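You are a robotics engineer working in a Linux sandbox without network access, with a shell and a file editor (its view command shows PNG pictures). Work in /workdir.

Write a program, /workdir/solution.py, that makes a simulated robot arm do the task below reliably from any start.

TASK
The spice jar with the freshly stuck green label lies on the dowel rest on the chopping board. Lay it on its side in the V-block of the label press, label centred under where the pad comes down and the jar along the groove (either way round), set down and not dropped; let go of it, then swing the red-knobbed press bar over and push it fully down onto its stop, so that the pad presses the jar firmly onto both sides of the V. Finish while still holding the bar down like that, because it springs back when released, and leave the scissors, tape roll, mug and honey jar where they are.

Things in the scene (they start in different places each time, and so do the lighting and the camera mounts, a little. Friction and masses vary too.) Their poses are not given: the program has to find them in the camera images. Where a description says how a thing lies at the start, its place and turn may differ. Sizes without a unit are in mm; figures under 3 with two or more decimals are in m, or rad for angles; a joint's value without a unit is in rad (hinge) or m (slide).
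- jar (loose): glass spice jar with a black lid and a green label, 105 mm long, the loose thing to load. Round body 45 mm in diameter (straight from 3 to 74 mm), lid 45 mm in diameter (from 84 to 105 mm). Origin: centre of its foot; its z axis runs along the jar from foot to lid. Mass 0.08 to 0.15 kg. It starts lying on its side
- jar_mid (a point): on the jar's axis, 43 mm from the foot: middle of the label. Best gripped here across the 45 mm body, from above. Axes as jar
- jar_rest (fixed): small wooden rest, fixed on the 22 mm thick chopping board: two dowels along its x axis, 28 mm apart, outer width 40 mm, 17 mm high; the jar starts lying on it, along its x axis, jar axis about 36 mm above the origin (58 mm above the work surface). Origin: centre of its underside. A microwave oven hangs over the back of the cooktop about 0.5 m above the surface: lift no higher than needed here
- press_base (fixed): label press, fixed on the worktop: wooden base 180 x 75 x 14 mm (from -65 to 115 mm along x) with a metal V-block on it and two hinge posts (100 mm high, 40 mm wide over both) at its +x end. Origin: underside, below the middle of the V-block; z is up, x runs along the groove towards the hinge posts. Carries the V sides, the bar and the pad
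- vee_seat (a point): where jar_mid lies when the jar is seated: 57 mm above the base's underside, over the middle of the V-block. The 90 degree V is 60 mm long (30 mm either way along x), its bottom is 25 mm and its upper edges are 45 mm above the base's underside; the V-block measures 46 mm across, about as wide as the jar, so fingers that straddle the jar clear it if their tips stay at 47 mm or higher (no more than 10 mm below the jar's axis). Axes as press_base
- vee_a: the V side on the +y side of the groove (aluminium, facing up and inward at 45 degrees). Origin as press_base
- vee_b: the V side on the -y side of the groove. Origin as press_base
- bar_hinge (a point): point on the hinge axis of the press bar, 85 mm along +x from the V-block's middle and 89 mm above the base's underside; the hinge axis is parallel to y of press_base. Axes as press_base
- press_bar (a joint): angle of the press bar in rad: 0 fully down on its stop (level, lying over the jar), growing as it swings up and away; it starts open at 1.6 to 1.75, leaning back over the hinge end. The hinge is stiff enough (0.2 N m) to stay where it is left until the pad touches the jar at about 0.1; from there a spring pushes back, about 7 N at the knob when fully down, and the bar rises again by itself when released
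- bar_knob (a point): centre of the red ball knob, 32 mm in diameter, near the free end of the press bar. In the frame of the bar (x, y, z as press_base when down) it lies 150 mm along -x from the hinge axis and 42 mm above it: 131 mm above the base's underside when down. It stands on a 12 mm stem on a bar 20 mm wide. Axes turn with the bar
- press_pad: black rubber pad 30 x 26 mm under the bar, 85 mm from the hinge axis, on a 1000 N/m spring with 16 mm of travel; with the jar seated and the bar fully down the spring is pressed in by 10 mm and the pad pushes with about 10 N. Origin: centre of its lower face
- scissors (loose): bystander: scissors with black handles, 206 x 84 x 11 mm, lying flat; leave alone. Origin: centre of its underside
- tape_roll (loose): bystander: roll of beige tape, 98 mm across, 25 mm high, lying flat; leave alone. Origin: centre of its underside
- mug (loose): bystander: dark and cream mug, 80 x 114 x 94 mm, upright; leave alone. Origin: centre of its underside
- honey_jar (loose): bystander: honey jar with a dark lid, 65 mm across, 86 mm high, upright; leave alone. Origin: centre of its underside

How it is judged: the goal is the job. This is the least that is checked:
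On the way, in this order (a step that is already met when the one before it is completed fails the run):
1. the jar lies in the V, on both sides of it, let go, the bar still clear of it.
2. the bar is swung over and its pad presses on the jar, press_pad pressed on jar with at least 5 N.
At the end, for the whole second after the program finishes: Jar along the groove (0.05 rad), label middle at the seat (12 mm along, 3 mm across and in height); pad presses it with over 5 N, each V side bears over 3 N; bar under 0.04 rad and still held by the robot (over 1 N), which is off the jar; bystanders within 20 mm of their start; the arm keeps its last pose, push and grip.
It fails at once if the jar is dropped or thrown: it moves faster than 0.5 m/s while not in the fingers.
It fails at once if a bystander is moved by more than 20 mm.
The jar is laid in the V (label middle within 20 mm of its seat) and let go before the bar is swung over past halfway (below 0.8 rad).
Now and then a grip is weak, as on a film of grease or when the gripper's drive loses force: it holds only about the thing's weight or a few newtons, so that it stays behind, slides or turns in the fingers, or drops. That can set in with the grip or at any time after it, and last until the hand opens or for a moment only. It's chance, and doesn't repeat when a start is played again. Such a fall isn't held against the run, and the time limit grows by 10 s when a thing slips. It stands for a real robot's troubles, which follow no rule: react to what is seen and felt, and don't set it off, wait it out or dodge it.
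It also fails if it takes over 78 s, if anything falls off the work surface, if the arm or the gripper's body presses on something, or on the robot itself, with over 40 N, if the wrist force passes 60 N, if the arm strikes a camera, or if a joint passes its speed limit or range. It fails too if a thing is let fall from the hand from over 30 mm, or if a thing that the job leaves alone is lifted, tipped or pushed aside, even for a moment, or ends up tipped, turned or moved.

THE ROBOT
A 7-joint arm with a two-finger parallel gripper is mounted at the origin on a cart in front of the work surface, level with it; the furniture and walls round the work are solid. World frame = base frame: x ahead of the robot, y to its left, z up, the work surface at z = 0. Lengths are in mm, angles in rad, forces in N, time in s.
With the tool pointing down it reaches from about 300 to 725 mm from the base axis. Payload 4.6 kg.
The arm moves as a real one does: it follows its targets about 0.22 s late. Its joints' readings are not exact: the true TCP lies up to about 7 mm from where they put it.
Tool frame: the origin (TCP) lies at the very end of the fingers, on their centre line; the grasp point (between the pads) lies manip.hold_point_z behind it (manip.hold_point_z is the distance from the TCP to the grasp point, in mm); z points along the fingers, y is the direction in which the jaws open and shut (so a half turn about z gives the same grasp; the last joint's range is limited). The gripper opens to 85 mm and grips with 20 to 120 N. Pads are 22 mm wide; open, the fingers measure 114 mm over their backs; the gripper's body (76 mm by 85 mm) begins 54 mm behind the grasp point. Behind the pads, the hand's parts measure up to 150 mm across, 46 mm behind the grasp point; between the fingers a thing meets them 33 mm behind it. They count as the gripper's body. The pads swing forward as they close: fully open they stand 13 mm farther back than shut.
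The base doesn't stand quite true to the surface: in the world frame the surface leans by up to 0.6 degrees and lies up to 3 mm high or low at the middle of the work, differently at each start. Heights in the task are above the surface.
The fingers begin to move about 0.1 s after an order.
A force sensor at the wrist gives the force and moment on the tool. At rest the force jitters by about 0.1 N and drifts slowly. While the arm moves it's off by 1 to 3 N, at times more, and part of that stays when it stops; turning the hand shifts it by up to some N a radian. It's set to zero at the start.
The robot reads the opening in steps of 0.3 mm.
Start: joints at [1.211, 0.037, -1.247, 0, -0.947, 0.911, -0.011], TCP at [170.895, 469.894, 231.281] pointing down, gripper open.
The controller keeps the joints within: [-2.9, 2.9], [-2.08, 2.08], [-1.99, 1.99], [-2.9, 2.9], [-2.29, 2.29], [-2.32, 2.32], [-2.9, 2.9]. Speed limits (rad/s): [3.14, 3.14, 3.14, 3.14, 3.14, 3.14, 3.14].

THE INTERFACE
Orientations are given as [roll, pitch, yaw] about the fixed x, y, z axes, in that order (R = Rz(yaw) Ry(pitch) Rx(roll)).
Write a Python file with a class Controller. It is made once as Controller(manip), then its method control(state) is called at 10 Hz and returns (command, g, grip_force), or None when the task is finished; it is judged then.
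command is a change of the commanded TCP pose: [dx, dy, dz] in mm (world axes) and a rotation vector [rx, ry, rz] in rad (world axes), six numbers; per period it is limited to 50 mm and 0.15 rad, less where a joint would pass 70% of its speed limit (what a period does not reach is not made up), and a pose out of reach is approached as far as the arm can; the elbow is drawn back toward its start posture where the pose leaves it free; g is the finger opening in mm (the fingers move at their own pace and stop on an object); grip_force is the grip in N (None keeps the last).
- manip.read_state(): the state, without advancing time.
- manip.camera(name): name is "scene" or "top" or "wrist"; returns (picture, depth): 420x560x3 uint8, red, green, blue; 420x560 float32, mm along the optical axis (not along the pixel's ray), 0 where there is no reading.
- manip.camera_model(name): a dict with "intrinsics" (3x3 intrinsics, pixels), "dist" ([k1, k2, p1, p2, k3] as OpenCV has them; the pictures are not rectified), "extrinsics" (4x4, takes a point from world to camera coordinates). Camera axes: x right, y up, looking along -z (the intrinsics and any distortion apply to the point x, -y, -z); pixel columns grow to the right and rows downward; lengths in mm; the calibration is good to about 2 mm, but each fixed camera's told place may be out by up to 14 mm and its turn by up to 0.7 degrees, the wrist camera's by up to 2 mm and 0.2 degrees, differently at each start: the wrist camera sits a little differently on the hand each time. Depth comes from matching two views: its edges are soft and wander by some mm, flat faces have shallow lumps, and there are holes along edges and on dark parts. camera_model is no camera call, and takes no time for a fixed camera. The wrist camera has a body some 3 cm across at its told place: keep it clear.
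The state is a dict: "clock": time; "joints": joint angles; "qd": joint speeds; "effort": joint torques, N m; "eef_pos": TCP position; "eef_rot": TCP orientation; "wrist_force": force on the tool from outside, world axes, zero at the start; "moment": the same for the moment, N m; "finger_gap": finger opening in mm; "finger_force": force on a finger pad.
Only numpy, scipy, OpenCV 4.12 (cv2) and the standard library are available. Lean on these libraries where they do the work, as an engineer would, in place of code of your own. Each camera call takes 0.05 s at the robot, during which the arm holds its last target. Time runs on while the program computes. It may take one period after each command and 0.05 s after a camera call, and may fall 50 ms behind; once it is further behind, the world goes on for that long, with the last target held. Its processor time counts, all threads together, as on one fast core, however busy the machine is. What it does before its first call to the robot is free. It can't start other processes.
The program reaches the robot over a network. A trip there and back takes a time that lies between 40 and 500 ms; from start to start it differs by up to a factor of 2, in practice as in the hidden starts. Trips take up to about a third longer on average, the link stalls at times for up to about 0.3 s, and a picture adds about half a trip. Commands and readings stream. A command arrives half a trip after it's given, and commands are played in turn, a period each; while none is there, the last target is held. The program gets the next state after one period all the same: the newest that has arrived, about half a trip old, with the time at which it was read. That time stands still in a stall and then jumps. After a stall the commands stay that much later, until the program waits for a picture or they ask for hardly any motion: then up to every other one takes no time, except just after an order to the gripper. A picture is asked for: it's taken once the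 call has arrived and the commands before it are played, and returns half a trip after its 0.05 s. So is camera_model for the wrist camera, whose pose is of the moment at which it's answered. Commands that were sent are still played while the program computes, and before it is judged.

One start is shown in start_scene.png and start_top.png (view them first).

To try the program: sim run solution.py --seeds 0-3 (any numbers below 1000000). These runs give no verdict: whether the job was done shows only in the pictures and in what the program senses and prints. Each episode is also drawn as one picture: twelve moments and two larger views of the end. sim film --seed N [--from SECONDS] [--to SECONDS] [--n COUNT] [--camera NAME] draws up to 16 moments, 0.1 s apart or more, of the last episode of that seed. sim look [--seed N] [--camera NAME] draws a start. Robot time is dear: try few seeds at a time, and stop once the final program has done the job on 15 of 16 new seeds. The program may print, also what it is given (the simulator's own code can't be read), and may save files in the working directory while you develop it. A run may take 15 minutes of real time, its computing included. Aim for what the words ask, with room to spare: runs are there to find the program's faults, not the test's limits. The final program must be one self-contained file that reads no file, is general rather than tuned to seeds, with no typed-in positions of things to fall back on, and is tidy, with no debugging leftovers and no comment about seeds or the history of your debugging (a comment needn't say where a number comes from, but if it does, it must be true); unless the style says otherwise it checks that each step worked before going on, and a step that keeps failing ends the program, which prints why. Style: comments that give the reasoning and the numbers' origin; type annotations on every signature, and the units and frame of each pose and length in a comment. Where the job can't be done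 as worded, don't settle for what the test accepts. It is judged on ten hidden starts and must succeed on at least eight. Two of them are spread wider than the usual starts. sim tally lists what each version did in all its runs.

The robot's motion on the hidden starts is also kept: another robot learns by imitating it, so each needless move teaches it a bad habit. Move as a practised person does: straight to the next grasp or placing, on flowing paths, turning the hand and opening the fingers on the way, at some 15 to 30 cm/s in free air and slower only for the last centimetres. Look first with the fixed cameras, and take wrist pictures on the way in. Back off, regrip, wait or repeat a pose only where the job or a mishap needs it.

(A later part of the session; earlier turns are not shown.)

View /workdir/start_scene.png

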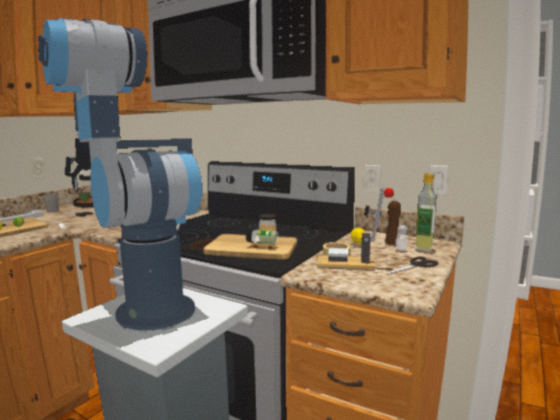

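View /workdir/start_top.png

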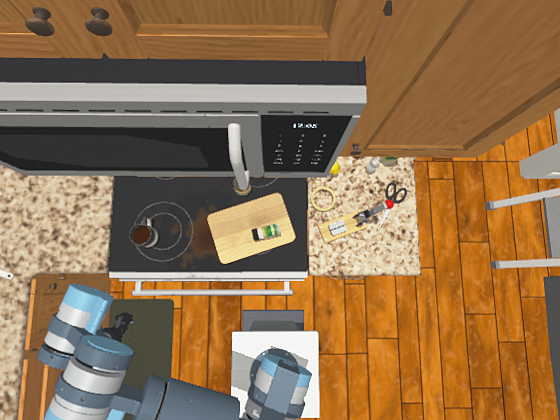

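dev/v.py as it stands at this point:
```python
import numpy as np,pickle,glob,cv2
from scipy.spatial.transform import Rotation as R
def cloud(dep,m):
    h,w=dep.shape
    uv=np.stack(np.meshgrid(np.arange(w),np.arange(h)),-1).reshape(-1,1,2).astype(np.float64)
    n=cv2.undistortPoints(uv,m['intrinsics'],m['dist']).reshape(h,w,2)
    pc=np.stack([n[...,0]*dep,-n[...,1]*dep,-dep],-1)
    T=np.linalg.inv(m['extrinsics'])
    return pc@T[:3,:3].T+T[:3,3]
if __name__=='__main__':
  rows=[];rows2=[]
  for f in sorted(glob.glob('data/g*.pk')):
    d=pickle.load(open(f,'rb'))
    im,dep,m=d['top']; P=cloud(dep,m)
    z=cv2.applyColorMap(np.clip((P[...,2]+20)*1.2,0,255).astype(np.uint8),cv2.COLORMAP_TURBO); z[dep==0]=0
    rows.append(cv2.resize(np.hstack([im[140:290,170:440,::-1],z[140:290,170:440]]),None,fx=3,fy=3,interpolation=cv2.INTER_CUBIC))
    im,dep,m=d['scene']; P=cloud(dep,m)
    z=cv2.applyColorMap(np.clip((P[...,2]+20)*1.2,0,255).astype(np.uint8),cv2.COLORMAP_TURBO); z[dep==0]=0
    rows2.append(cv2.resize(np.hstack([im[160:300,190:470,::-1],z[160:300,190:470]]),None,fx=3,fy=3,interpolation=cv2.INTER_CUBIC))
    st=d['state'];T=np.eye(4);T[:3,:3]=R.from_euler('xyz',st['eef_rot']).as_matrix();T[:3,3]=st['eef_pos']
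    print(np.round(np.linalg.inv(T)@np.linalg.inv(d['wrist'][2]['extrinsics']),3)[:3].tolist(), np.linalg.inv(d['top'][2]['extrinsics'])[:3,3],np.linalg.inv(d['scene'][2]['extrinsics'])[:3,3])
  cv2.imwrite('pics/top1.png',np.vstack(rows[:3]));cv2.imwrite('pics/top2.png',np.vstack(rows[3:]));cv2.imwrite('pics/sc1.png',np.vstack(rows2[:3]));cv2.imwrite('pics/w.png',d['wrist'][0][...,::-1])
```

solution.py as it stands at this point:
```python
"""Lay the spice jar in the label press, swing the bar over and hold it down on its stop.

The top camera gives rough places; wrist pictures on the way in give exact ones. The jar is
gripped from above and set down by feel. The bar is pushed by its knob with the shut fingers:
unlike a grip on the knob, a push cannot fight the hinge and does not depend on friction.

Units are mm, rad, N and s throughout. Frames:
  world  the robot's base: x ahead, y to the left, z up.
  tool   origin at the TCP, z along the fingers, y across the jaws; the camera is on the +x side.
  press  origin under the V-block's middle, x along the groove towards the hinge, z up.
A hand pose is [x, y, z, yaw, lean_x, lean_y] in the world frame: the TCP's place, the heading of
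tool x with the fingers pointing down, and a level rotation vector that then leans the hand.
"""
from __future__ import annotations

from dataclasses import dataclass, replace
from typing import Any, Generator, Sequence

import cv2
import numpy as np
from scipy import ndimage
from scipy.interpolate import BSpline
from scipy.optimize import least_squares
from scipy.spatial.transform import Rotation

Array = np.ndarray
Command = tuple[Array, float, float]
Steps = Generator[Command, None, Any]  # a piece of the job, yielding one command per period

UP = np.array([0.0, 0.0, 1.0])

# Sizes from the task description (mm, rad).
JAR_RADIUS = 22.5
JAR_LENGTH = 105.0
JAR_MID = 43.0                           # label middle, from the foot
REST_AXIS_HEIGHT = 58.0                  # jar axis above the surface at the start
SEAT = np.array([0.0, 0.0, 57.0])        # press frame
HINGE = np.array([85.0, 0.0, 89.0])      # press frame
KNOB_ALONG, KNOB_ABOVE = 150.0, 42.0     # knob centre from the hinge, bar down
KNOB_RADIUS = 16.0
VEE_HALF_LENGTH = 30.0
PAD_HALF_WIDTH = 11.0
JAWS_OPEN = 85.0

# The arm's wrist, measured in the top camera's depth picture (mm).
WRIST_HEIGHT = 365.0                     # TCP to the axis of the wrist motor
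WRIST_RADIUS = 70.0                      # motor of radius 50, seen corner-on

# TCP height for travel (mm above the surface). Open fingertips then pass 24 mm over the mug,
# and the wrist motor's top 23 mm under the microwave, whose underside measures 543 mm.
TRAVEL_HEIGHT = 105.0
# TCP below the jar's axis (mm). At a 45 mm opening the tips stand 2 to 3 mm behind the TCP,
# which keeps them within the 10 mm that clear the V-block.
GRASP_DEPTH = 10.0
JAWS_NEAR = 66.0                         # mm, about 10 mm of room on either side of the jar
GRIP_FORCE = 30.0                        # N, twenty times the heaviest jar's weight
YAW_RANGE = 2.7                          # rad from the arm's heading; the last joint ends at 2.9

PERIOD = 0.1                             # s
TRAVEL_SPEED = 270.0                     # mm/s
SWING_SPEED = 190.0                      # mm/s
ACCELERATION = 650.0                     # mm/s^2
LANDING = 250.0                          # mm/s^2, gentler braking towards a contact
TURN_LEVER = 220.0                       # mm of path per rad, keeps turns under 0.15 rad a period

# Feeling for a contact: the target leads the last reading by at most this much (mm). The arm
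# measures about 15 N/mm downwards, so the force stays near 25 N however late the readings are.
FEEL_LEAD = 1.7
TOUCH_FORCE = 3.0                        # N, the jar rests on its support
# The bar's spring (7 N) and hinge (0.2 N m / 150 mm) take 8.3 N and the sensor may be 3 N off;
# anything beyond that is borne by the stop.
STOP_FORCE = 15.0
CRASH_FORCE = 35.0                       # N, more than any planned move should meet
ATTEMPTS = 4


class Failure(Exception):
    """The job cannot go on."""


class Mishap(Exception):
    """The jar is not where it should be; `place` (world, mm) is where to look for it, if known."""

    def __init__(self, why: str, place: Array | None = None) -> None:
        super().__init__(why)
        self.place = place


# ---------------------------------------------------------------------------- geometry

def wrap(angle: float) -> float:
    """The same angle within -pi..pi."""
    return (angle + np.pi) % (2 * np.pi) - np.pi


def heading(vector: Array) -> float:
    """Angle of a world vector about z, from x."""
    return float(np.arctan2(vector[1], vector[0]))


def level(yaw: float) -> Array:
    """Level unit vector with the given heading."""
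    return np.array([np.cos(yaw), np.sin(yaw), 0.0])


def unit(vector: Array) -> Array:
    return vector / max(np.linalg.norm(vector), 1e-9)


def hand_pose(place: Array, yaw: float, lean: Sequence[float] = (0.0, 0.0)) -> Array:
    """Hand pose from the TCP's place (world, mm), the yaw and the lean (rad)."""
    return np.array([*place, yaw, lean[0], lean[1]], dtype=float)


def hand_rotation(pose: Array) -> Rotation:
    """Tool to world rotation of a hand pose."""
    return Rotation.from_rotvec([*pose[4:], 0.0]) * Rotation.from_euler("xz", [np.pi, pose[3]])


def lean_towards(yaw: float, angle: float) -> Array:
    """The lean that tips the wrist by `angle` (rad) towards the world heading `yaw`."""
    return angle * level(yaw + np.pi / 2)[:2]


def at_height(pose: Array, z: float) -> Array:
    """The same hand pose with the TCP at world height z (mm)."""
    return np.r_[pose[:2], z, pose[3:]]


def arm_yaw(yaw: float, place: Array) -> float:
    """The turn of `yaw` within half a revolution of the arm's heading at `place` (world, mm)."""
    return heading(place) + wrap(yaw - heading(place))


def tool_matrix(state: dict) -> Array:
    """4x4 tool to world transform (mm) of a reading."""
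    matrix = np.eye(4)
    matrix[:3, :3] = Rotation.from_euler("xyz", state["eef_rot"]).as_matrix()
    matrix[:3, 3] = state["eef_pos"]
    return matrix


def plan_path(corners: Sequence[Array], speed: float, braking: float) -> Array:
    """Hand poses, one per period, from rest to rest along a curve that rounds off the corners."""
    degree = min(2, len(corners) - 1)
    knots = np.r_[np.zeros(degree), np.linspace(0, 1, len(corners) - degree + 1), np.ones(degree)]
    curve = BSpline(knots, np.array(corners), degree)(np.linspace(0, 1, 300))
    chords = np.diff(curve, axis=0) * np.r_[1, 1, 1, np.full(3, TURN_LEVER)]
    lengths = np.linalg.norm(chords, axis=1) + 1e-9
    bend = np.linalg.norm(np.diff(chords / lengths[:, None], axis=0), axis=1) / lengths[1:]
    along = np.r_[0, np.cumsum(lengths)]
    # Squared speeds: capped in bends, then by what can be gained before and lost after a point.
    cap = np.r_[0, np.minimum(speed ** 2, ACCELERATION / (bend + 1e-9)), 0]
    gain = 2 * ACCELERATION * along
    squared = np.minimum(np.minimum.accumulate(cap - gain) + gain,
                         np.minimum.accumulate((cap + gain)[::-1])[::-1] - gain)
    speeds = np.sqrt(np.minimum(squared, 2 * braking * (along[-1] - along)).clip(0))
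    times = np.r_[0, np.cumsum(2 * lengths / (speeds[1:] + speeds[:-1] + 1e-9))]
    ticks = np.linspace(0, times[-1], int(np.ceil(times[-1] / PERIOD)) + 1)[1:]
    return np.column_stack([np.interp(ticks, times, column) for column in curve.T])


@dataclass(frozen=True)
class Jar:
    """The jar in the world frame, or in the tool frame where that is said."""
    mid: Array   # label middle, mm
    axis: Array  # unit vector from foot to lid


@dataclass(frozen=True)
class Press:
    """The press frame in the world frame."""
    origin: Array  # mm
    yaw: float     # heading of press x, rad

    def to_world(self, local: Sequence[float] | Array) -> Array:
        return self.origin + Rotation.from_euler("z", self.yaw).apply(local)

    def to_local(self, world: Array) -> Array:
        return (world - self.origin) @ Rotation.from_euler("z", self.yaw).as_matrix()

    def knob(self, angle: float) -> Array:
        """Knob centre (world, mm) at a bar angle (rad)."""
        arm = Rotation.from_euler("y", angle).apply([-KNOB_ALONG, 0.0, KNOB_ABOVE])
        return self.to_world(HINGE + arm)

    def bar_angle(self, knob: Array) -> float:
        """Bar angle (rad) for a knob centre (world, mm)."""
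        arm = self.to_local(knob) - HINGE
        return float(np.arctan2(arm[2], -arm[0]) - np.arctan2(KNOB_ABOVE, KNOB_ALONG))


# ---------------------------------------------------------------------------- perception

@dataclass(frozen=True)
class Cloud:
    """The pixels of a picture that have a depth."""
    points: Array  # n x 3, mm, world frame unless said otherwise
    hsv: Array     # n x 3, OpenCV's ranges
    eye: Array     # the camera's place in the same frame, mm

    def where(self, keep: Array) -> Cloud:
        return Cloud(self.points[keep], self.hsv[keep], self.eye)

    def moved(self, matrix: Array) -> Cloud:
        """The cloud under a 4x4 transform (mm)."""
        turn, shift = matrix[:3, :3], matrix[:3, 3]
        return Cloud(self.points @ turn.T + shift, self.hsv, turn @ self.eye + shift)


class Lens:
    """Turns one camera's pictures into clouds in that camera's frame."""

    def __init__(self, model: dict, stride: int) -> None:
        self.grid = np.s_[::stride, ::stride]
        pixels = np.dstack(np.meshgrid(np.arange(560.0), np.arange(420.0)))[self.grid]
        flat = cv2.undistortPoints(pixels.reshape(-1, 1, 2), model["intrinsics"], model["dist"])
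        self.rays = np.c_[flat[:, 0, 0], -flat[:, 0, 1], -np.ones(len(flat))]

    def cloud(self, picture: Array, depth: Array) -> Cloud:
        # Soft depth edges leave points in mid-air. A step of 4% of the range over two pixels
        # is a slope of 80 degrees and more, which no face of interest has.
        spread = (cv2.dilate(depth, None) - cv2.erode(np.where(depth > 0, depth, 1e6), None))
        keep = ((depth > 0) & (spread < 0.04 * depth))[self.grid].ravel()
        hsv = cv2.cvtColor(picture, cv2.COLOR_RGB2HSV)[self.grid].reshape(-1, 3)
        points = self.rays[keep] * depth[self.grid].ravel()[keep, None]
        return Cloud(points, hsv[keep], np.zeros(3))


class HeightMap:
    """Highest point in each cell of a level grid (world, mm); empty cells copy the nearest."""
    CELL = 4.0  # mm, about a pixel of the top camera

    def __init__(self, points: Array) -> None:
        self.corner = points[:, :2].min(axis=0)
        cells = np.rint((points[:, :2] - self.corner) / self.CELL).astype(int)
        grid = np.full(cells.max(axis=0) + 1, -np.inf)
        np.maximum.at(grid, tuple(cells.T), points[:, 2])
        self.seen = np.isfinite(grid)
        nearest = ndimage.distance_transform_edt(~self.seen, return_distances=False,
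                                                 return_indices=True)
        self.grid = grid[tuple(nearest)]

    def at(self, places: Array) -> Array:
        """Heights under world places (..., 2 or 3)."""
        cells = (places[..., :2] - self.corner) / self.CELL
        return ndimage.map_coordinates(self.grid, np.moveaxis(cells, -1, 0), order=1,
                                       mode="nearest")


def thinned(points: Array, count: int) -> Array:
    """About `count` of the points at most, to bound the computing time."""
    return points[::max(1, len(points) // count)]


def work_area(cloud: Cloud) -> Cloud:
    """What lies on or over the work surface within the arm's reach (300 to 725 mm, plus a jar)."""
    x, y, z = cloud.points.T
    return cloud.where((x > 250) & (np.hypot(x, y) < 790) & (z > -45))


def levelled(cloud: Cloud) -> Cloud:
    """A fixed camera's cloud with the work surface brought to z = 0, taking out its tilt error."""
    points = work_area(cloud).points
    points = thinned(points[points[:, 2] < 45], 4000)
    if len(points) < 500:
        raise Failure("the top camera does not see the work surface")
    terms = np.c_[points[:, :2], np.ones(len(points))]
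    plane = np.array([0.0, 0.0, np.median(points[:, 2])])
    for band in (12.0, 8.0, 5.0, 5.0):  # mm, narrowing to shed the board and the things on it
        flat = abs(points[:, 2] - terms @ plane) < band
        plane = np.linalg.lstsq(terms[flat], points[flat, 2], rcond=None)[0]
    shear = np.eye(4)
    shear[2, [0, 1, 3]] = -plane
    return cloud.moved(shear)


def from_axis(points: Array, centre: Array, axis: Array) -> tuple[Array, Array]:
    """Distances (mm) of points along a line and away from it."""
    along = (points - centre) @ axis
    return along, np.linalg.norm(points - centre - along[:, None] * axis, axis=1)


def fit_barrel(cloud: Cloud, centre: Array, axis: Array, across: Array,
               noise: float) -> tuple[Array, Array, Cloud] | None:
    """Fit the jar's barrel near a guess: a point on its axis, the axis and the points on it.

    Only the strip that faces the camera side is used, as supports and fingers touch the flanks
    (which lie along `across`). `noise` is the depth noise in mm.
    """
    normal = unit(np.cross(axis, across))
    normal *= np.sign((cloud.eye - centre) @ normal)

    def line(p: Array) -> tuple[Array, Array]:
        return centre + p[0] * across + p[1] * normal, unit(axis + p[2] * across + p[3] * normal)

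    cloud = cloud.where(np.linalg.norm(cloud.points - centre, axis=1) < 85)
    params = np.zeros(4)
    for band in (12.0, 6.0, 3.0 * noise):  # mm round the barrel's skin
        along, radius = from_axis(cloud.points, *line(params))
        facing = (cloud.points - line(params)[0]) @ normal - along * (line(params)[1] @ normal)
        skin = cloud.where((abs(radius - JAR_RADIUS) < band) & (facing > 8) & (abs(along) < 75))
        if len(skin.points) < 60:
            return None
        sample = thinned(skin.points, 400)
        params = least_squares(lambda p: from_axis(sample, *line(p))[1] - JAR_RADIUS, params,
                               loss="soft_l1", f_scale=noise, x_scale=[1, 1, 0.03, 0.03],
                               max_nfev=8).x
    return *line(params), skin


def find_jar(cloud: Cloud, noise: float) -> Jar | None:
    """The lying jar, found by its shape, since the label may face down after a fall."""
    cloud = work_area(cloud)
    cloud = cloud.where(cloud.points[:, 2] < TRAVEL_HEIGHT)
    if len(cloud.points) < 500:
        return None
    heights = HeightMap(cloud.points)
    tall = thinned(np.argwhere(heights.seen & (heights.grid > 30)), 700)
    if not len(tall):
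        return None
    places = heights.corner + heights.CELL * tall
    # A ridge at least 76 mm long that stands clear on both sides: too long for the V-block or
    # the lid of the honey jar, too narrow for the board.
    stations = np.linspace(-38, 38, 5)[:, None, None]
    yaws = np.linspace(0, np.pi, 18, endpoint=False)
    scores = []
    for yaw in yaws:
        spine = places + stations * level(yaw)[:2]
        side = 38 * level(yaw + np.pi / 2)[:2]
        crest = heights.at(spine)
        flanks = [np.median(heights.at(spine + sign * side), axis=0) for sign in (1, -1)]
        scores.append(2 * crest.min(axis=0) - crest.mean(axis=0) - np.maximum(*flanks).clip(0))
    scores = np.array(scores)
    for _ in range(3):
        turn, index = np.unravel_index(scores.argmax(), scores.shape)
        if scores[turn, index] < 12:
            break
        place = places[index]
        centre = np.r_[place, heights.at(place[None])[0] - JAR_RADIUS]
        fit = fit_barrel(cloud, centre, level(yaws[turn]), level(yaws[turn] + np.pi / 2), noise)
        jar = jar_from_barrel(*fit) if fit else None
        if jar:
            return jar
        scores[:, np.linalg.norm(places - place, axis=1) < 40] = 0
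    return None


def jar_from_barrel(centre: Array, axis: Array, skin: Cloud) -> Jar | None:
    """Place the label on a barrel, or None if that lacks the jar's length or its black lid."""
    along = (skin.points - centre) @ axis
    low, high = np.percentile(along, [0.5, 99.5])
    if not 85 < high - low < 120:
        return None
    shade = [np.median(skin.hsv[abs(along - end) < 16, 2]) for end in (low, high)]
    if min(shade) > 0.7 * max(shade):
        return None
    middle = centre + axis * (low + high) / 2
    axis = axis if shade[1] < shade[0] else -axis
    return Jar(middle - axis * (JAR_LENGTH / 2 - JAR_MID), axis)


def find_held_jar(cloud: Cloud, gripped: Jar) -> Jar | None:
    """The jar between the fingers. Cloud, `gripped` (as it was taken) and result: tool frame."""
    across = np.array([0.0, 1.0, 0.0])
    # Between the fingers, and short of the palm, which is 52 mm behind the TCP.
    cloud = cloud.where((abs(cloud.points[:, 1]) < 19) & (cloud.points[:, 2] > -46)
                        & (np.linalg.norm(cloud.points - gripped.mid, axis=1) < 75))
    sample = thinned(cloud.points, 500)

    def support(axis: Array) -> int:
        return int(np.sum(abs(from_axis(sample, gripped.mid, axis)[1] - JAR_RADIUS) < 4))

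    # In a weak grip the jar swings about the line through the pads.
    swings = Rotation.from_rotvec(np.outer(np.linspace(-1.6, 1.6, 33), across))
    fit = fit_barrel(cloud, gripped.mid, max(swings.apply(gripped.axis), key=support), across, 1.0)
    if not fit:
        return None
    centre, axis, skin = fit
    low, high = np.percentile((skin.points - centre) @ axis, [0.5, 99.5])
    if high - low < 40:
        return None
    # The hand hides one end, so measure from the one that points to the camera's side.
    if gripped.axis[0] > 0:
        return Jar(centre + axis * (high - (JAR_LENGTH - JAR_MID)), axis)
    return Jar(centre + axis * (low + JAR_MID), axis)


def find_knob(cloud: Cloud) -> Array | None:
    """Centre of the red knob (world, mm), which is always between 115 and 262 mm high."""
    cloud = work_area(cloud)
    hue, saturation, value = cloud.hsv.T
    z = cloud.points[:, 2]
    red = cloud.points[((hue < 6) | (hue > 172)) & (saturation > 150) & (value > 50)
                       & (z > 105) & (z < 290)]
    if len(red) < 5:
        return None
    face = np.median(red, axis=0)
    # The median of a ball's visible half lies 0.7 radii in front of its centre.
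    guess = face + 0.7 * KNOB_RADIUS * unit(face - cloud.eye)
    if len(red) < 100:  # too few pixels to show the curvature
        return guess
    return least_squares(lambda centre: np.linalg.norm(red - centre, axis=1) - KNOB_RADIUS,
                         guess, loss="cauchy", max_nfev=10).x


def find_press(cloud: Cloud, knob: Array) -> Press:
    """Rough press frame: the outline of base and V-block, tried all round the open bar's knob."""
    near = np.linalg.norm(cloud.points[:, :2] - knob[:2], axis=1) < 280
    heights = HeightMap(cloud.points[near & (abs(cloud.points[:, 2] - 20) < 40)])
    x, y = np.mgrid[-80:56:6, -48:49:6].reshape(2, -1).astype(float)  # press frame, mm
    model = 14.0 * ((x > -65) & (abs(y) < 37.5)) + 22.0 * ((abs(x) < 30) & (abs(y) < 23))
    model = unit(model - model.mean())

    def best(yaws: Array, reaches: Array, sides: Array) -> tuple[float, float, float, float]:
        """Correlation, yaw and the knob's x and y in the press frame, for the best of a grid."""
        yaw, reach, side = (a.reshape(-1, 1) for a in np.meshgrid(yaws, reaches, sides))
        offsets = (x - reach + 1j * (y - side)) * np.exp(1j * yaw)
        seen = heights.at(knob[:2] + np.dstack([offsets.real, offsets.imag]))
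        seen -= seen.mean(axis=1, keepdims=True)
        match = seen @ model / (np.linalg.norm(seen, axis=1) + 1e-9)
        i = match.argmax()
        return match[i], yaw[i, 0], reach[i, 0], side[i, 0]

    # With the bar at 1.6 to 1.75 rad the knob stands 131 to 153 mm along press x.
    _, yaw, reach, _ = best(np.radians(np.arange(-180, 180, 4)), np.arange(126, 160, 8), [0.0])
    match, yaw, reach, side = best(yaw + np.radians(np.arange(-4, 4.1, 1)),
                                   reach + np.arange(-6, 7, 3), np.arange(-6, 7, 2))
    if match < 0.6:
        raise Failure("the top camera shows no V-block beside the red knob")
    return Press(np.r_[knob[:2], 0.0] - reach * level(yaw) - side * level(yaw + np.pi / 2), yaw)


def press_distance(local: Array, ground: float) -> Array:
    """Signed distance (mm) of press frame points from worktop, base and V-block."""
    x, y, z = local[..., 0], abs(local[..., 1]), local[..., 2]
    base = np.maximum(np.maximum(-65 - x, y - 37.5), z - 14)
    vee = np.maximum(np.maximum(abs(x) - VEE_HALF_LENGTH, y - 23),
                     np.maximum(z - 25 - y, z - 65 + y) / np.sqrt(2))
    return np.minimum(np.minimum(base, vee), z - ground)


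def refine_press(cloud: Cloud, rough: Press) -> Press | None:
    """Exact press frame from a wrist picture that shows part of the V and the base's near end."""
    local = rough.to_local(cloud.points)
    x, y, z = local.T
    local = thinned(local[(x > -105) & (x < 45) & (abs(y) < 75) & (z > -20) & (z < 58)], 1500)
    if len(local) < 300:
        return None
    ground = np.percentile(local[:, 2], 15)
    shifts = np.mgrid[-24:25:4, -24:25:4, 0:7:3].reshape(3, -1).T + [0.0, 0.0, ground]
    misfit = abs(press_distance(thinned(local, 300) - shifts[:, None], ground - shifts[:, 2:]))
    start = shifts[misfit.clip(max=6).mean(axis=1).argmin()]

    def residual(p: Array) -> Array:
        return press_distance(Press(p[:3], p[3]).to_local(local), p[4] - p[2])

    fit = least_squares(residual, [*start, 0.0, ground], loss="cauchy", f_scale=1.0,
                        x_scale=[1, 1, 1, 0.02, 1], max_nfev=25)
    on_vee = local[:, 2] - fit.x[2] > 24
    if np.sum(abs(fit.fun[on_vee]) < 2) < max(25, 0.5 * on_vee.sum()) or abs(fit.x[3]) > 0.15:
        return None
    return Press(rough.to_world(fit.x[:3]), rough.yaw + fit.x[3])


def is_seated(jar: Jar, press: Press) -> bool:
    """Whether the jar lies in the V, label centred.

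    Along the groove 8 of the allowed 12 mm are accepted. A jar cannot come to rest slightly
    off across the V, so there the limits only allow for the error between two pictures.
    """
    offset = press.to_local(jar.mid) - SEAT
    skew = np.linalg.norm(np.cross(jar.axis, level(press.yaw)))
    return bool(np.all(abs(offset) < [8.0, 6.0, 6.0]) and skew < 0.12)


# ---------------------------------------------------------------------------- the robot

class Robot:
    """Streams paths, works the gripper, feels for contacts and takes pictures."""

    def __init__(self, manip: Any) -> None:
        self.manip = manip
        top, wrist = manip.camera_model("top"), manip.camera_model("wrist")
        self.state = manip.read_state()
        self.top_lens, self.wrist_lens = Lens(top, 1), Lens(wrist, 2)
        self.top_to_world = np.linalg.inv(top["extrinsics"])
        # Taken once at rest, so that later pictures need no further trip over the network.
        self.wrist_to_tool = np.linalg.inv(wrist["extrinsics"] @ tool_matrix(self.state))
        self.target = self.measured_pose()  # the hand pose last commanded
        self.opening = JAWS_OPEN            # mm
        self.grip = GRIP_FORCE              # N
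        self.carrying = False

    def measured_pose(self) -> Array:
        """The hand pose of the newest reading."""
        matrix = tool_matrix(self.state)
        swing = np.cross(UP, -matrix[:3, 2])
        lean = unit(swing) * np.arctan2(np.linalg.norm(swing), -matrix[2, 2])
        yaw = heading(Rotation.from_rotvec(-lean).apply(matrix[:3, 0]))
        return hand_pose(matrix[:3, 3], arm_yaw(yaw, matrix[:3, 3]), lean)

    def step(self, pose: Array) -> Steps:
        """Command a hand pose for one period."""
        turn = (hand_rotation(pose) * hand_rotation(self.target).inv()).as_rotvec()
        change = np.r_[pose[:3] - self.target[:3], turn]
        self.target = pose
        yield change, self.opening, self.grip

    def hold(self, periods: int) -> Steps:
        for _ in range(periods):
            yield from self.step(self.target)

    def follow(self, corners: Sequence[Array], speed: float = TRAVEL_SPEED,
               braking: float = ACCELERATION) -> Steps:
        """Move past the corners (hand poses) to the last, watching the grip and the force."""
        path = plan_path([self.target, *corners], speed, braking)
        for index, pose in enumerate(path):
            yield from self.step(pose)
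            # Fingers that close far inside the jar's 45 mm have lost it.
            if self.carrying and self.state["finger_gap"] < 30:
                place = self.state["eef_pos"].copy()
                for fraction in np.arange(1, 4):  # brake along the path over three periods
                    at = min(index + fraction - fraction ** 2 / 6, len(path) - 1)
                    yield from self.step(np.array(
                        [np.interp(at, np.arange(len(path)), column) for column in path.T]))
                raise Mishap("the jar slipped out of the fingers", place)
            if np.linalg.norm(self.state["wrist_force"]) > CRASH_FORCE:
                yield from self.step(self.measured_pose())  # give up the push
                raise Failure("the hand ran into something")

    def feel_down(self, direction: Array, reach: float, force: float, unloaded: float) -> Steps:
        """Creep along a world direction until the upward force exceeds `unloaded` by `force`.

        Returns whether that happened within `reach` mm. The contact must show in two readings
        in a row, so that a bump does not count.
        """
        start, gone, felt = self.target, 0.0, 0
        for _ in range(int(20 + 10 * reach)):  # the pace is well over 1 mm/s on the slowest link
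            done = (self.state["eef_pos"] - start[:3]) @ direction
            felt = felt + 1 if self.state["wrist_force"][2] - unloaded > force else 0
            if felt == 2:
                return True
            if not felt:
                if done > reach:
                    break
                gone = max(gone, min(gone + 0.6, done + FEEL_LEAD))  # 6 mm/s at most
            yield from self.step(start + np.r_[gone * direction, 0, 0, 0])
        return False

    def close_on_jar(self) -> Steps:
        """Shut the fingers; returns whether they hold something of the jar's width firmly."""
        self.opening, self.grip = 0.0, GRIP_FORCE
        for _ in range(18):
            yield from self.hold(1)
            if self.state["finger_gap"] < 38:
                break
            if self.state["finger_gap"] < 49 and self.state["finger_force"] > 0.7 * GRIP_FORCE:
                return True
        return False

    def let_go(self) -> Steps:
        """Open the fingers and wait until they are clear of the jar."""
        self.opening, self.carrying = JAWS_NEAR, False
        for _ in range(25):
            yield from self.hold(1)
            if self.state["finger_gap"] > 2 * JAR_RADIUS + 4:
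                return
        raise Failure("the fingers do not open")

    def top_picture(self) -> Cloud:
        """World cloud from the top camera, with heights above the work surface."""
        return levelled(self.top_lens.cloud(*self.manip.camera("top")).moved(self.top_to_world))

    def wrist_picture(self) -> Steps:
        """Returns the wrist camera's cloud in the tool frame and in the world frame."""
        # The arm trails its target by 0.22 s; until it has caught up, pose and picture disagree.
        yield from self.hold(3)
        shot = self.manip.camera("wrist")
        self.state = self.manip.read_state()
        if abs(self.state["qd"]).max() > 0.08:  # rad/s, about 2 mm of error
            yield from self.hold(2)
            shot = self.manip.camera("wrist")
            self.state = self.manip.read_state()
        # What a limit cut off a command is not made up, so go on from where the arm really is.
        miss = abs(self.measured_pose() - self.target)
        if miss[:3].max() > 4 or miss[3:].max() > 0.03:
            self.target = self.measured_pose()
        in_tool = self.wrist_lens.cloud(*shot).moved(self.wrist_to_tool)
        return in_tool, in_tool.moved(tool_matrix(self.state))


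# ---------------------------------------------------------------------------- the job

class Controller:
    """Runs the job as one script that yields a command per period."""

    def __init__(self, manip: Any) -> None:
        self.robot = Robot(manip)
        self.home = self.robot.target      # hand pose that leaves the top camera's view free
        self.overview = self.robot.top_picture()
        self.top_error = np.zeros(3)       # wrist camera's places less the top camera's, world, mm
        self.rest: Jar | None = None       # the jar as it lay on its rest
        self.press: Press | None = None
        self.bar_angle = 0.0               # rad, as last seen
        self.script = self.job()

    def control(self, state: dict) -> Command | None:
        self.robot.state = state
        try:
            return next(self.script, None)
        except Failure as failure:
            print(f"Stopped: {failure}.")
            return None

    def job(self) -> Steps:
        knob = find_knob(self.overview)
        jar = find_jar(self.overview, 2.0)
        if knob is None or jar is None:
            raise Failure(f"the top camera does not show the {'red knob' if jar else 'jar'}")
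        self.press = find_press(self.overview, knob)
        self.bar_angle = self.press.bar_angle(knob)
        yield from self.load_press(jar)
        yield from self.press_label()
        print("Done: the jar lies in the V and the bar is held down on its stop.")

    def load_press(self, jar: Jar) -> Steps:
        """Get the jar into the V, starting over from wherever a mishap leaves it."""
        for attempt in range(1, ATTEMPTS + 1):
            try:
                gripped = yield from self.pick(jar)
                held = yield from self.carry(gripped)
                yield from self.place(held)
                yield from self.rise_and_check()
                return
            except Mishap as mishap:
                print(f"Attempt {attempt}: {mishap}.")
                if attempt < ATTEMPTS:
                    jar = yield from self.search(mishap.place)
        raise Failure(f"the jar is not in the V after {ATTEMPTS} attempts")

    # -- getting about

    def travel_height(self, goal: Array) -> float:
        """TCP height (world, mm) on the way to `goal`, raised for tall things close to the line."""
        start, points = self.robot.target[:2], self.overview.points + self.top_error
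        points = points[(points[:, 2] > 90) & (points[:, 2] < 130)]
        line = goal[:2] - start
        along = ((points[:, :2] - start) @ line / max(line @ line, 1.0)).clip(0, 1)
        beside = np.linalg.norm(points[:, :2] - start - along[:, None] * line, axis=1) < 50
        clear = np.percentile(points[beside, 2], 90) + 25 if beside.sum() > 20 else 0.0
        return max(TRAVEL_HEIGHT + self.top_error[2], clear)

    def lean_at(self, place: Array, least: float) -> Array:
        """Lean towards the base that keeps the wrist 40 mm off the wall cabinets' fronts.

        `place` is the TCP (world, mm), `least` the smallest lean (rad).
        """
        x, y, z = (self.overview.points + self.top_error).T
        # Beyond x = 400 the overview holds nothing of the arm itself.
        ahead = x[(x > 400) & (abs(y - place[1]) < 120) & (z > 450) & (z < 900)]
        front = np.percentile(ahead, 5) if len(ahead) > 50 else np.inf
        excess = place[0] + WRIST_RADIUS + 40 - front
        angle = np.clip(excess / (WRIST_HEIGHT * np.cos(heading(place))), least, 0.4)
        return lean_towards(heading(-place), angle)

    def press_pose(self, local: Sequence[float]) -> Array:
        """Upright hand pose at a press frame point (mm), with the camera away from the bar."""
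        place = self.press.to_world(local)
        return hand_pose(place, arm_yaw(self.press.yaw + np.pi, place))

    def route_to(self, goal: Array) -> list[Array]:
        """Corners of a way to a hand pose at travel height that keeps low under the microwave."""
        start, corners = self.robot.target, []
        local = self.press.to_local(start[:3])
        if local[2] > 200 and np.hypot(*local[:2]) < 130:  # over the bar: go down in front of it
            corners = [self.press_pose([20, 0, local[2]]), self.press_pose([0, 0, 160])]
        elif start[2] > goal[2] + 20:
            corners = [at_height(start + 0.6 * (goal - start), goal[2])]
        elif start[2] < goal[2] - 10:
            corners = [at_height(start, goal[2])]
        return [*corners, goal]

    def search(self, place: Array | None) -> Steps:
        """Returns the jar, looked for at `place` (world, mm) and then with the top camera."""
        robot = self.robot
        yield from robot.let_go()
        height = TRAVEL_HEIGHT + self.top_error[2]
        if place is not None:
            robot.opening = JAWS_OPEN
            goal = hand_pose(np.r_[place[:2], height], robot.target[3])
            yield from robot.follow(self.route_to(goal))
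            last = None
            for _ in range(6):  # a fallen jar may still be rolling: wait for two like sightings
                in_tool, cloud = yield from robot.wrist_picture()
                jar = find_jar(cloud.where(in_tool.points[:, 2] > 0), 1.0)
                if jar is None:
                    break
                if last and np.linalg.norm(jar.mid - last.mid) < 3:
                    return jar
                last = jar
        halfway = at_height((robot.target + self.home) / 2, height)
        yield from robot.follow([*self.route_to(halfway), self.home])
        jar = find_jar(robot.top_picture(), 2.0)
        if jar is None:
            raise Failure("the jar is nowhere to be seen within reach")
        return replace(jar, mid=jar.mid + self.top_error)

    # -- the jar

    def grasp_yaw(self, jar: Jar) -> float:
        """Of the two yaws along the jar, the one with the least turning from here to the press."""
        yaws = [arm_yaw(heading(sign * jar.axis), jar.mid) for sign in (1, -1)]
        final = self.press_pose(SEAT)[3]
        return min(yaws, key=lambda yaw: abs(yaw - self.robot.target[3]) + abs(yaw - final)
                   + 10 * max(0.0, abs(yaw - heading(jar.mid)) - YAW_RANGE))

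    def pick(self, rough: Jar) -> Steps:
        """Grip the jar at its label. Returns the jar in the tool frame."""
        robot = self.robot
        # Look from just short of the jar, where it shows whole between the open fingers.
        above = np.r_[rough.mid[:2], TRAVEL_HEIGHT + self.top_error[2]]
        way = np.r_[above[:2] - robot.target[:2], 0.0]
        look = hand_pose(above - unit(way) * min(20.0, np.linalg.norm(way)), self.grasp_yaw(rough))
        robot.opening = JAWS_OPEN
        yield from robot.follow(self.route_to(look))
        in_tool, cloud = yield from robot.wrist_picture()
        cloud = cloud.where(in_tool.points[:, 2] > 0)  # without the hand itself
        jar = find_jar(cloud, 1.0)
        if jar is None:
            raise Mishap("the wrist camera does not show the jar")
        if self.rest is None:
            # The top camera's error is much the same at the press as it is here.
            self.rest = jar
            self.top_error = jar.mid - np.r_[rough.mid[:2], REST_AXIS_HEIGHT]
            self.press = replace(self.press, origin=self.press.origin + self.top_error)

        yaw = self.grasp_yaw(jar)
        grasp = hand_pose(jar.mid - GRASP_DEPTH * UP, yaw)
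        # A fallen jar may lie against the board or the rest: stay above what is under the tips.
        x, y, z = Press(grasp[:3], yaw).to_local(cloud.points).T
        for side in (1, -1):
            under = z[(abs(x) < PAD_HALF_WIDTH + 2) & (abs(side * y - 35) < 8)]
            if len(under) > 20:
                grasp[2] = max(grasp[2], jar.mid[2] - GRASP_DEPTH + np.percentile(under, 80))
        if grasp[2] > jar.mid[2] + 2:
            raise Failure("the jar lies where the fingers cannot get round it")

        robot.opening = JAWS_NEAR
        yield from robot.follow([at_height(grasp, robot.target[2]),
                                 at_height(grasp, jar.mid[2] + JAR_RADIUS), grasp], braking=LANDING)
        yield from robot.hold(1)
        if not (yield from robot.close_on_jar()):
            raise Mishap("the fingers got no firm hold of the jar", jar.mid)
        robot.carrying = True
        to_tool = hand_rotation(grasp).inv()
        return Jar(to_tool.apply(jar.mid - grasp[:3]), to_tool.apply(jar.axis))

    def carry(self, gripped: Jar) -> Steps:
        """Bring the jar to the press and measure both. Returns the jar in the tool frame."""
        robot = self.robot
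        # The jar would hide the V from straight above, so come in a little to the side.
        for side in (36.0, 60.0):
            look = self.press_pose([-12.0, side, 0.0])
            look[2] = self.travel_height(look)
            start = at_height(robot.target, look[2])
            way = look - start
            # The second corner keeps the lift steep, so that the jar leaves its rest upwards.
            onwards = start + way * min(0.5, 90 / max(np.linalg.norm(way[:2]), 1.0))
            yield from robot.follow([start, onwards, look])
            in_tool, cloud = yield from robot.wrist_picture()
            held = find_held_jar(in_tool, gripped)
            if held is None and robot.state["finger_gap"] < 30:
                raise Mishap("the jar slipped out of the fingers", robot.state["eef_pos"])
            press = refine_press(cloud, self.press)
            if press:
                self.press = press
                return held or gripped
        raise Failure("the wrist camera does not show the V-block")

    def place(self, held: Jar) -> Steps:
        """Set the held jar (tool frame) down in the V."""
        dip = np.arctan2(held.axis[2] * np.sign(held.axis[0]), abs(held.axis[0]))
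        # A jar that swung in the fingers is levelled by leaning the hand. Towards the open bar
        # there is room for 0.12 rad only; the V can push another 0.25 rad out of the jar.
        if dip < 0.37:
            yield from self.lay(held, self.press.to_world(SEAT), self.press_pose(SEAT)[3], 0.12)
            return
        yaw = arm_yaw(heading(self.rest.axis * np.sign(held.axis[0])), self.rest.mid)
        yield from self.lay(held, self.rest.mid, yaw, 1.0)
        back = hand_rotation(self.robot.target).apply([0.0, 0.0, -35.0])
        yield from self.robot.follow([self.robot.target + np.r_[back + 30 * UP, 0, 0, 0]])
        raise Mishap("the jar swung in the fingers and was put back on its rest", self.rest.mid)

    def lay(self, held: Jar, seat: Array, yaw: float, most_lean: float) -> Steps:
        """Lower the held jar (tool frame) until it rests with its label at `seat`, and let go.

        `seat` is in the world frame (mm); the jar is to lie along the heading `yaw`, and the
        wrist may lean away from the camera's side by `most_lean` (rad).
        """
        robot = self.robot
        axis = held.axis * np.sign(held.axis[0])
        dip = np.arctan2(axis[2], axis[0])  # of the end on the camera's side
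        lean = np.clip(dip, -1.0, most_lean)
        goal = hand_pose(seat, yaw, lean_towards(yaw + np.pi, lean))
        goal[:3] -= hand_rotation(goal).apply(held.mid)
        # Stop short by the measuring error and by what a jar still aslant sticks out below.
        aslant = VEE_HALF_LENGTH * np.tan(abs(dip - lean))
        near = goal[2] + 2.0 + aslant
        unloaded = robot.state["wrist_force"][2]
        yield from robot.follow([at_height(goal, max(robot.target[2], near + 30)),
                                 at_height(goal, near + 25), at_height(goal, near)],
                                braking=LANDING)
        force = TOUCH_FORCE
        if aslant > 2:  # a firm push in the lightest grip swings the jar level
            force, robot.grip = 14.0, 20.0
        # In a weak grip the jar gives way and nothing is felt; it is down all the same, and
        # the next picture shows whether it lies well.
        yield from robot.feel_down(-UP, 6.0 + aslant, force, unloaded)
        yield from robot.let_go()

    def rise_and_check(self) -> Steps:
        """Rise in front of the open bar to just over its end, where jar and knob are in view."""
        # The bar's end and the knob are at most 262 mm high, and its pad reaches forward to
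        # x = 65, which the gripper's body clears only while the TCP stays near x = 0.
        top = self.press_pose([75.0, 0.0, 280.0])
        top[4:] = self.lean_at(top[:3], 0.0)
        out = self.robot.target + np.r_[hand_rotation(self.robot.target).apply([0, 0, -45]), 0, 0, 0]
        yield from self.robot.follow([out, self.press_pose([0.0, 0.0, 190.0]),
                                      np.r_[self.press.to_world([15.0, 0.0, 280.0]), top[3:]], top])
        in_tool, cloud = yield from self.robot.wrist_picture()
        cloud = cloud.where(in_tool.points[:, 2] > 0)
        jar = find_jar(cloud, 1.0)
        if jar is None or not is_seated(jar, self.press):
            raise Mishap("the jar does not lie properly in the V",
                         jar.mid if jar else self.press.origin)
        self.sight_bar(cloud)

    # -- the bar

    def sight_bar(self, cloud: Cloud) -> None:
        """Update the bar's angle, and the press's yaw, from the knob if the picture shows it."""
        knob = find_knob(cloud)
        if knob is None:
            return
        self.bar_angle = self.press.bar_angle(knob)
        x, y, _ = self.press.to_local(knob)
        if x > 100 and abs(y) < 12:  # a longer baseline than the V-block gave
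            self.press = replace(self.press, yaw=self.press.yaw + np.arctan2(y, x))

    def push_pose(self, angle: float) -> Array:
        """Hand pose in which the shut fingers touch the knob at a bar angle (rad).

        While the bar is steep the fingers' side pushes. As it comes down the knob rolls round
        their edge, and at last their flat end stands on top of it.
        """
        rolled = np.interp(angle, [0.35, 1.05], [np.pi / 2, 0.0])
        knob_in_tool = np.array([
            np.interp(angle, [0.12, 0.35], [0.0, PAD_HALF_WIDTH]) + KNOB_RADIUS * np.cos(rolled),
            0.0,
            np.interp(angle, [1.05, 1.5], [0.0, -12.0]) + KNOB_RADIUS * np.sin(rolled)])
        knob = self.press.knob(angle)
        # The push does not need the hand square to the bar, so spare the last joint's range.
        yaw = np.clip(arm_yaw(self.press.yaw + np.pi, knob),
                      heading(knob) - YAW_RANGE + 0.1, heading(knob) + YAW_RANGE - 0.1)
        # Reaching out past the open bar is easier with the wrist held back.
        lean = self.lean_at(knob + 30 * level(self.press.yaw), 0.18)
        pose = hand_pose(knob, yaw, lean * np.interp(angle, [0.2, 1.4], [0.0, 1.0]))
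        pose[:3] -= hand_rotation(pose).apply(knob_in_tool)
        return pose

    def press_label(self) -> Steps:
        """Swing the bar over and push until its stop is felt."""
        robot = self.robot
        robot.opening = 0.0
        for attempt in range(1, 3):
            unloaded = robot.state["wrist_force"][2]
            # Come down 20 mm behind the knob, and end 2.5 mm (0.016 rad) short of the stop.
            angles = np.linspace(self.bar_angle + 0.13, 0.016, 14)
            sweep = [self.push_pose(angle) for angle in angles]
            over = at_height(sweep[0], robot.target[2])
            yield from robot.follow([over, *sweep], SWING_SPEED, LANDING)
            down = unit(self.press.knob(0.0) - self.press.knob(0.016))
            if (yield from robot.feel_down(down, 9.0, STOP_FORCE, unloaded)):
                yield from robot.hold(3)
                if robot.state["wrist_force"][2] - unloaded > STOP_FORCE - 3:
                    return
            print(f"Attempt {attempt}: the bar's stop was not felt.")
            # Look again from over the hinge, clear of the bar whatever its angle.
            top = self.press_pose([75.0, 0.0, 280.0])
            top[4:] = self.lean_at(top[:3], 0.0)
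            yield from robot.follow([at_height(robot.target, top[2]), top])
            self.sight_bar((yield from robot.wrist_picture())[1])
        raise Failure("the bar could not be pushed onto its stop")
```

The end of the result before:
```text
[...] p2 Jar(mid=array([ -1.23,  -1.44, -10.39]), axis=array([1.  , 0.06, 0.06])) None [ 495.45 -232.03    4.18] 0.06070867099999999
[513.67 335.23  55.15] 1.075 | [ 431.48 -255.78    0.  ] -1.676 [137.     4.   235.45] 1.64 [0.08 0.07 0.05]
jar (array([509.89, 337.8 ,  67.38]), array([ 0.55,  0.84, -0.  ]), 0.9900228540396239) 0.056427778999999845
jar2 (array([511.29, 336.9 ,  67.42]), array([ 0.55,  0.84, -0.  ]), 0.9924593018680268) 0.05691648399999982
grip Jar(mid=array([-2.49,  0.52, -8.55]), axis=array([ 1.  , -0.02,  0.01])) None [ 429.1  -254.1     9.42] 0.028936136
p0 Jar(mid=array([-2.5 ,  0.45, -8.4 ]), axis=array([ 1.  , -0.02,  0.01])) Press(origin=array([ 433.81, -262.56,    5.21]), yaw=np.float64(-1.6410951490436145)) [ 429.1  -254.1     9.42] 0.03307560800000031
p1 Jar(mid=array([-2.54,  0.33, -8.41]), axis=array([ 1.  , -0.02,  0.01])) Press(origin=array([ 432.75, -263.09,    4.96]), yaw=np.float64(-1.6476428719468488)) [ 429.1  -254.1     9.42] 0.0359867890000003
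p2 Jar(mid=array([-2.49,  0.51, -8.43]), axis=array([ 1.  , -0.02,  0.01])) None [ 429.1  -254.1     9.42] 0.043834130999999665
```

```bash
cd /workdir; python3 - <<'E'
s=open('solution.py').read()
s=s.replace("""        goal = hand_pose(seat, yaw, lean_towards(yaw + np.pi, lean))
""","""        goal = hand_pose(seat, yaw + np.arcsin(axis[1]), lean_towards(yaw + np.pi, lean))
""").replace("for side in (36.0, 60.0)","for side in (40.0, 65.0)")
open('solution.py','w').write(s)
E
cat > dev/hook.py <<'E'

# ---- dev hooks
import pickle as _pk, time as _t, os as _os
np.set_printoptions(precision=2,suppress=True,linewidth=200)
_L={'log':[],'pics':[],'ev':[]}
def _spy(name):
    f=globals()[name]
    def g(*a,**k):
        r=f(*a,**k); _L['ev'].append((name,r))
        print('  %5.1f'%(_L['log'][-1][0]['clock'] if _L['log'] else 0),name,str(r).replace('array','').replace('np.float64',''))
        return r
    globals()[name]=g
for _n in('find_jar','find_held_jar','find_press','refine_press','find_knob'): _spy(_n)
_is=is_seated
def is_seated(j,p):
    print('        SEAT',p.to_local(j.mid)-SEAT,'skew %.3f'%np.linalg.norm(np.cross(j.axis,level(p.yaw))));return _is(j,p)
_fd=Robot.feel_down
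def _fd2(s,d,reach,force,unl):
    z=s.target[2];t=s.state['clock'];r=yield from _fd(s,d,reach,force,unl)
    print('  %5.1f feel'%s.state['clock'],r,'took %.1f'%(s.state['clock']-t),'meas depth %.1f cmd %.1f'%(z-s.state['eef_pos'][2],z-s.target[2]),s.state['wrist_force'],'unl %.1f'%unl);return r
Robot.feel_down=_fd2
class _M:
    def __init__(s,m): s.m=m
    def __getattr__(s,k): return getattr(s.m,k)
    def camera(s,c):
        r=s.m.camera(c);_L['pics'].append((c,*r,s.m.read_state()));return r
_C=Controller
class Controller(_C):
    def __init__(s,m):
        _L['top']=m.camera_model('top');super().__init__(_M(m));_L['he']=s.robot.wrist_to_tool;_L['wl']=s.robot.wrist_lens.rays
    def control(s,st):
        r=super().control(st);_L['log'].append((st,s.robot.target.copy(),s.robot.opening))
        if r is None:
            q=np.array([x[0]['joints'] for x in _L['log']]);print('  end %.1f'%st['clock'],st['wrist_force'],'q min',q.min(0),'max',q.max(0))
            f='/workdir/data/r%d_%d.pk'%(_t.time()%1e6,_os.getpid());print('  ',f);_pk.dump(_L,open(f,'wb'))
        return r
E
cat > dev/go.sh <<'E'
cd /workdir; cat solution.py dev/hook.py $2 > dev/t.py; sim run dev/t.py --seeds $1
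E
sh dev/go.sh 0-1
```

```text
seed 0: ran (18.97 s, 0.15 s of it while the program computed)
  peaks (forces smoothed over 0.04 s; joint_speed as a share of its limit): {'wrist_N': 26.69, 'joint_speed': 0.24}
  printed:
        0.0 find_knob [ 418.17 -389.88  234.59]
        0.0 find_jar Jar(mid=([515.5 , 337.18,  55.45]), axis=([ 0.55,  0.84, -0.02]))
        0.0 find_press Press(origin=([ 431.51, -256.48,    0.  ]), yaw=(-1.6406094968746698))
        2.5 find_jar Jar(mid=([510.74, 337.12,  67.31]), axis=([0.54, 0.84, 0.  ]))
        7.4 find_held_jar Jar(mid=([-2.9 ,  0.42, -9.96]), axis=([ 1.  , -0.  ,  0.02]))
        7.4 refine_press Press(origin=([ 433.47, -263.13,    4.95]), yaw=(-1.6430535955369676))
        9.7 feel True took 0.8 meas depth 0.1 cmd 1.2 [-6.02  0.48  5.39] unl -1.3
       11.8 find_jar Jar(mid=([ 431.81, -265.02,   62.4 ]), axis=([ 0.08,  1.  , -0.02]))
            SEAT [ 2.01 -1.52  0.45] skew 0.022
       11.8 find_knob [ 420.   -396.07  241.78]
       17.2 feel True took 2.0 meas depth 3.3 cmd 4.8 [-9.65 -4.4  20.39] unl 0.1
    Done: the jar lies in the V and the bar is held down on its stop.
      end 17.5 [-11.04  -5.    24.23] q min [-0.82 -0.02 -1.55 -0.01 -0.95  0.63 -2.29] max [ 1.21  0.44 -0.98  0.01 -0.72  1.09 -0.01]
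       /workdir/data/r218382_1224.pk
seed 1: ran (18.38 s, 0.17 s of it while the program computed)
  peaks (forces smoothed over 0.04 s; joint_speed as a share of its limit): {'wrist_N': 21.98, 'joint_speed': 0.29}
  printed:
        0.0 find_knob [ 534.64 -357.16  228.49]
        0.0 find_jar Jar(mid=([439.92, 135.13,  55.61]), axis=([0.21, 0.97, 0.09]))
        0.0 find_press Press(origin=([ 478.54, -214.76,    0.  ]), yaw=(-1.1693705988362009))
        2.7 find_jar Jar(mid=([458.37, 118.26,  62.51]), axis=([ 0.18,  0.98, -0.02]))
        6.9 find_held_jar Jar(mid=([-3.18, -1.48, -9.16]), axis=([1.  , 0.  , 0.02]))
        6.9 refine_press Press(origin=([ 491.51, -241.55,    3.82]), yaw=(-1.1759214667840656))
        9.1 feel True took 0.7 meas depth -0.1 cmd 1.1 [-3.28  0.57  4.49] unl -1.3
       11.2 find_jar Jar(mid=([ 490.78, -243.84,   60.85]), axis=([-0.37,  0.93, -0.03]))
            SEAT [ 1.84 -1.56  0.03] skew 0.031
       11.2 find_knob [ 544.35 -374.65  237.67]
       16.7 feel True took 1.8 meas depth 2.7 cmd 4.2 [ 1.03 -1.12 18.2 ] unl -0.1
    Done: the jar lies in the V and the bar is held down on its stop.
      end 17.0 [ 0.48 -1.39 21.13] q min [-0.65 -0.18 -1.67 -0.   -1.02  0.59 -2.59] max [ 1.21  0.47 -0.76  0.02 -0.64  1.21 -0.01]
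       /workdir/data/r218387_1227.pk
seed 0 drawn, picture: /workdir/pics/film_10_0.png
seed 1 drawn, picture: /workdir/pics/film_10_1.png
2 run
```

View /workdir/pics/film_10_1.png

```bash
cd /workdir; cat > dev/lg.py <<'E'
import sys;sys.path.insert(0,'/workdir')
from solution import *
import pickle
np.set_printoptions(precision=1,suppress=True,linewidth=170,floatmode='fixed')
L=pickle.load(open(sys.argv[1],'rb'));a,b=map(float,sys.argv[2:4]);last=None
p=[r for n,r in L['ev'] if 'press' in n and r][-1]
for st,c,g in L['log']:
    if a<=st['clock']<=b:
        v=0 if last is None else np.linalg.norm(st['eef_pos']-last['eef_pos'])/max(1e-3,st['clock']-last['clock'])
        print('%.2f'%st['clock'],p.to_local(c[:3]),p.to_local(st['eef_pos']),'v%3.0f'%v,st['wrist_force']@Rotation.from_euler('z',p.yaw).as_matrix(),'g %d %.1f %.1f'%(g,st['finger_gap'],st['finger_force']))
    last=st
w=[x[1][...,::-1] for x in L['pics'] if x[0]=='wrist']
w+=[w[0]*0]*(-len(w)%3)
cv2.imwrite('pics/w.png',np.vstack([np.hstack(w[i:i+3]) for i in range(0,len(w),3)]))
E
python3 dev/lg.py data/r218382_1224.pk 0 20; sim film --seed 1 --from 11 --to 17 --n 16 --camera scene
```

View /workdir/pics/w.png

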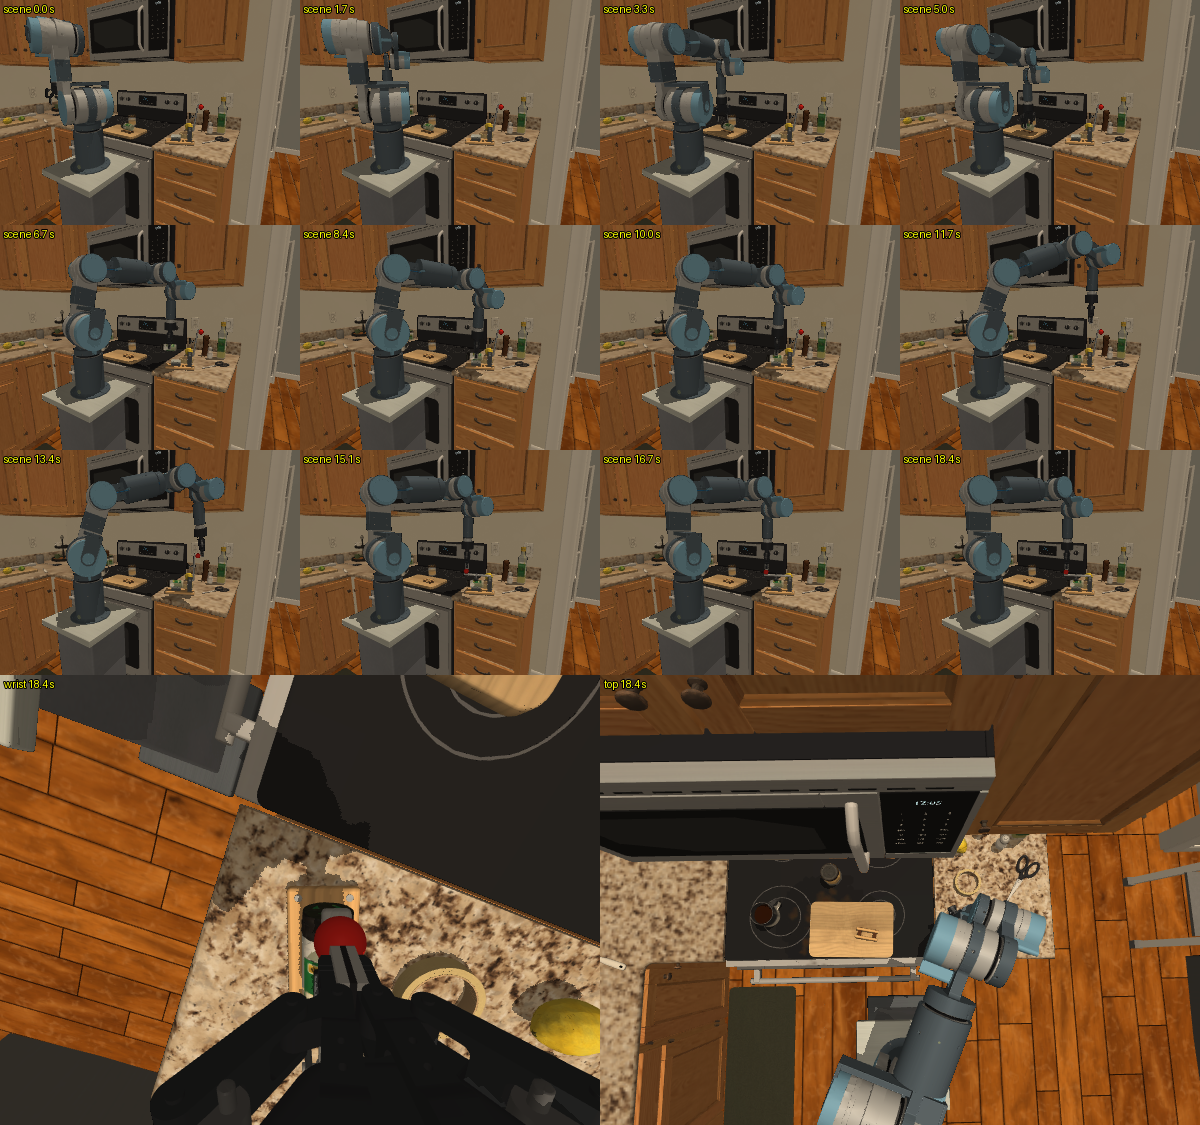

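```text
picture: /workdir/pics/part_0_1.png
Traceback (most recent call last):
  File "/workdir/dev/lg.py", line 5, in <module>
    L=pickle.load(open(sys.argv[1],'rb'));a,b=map(float,sys.argv[2:4]);last=None
ModuleNotFoundError: No module named 'program'
```

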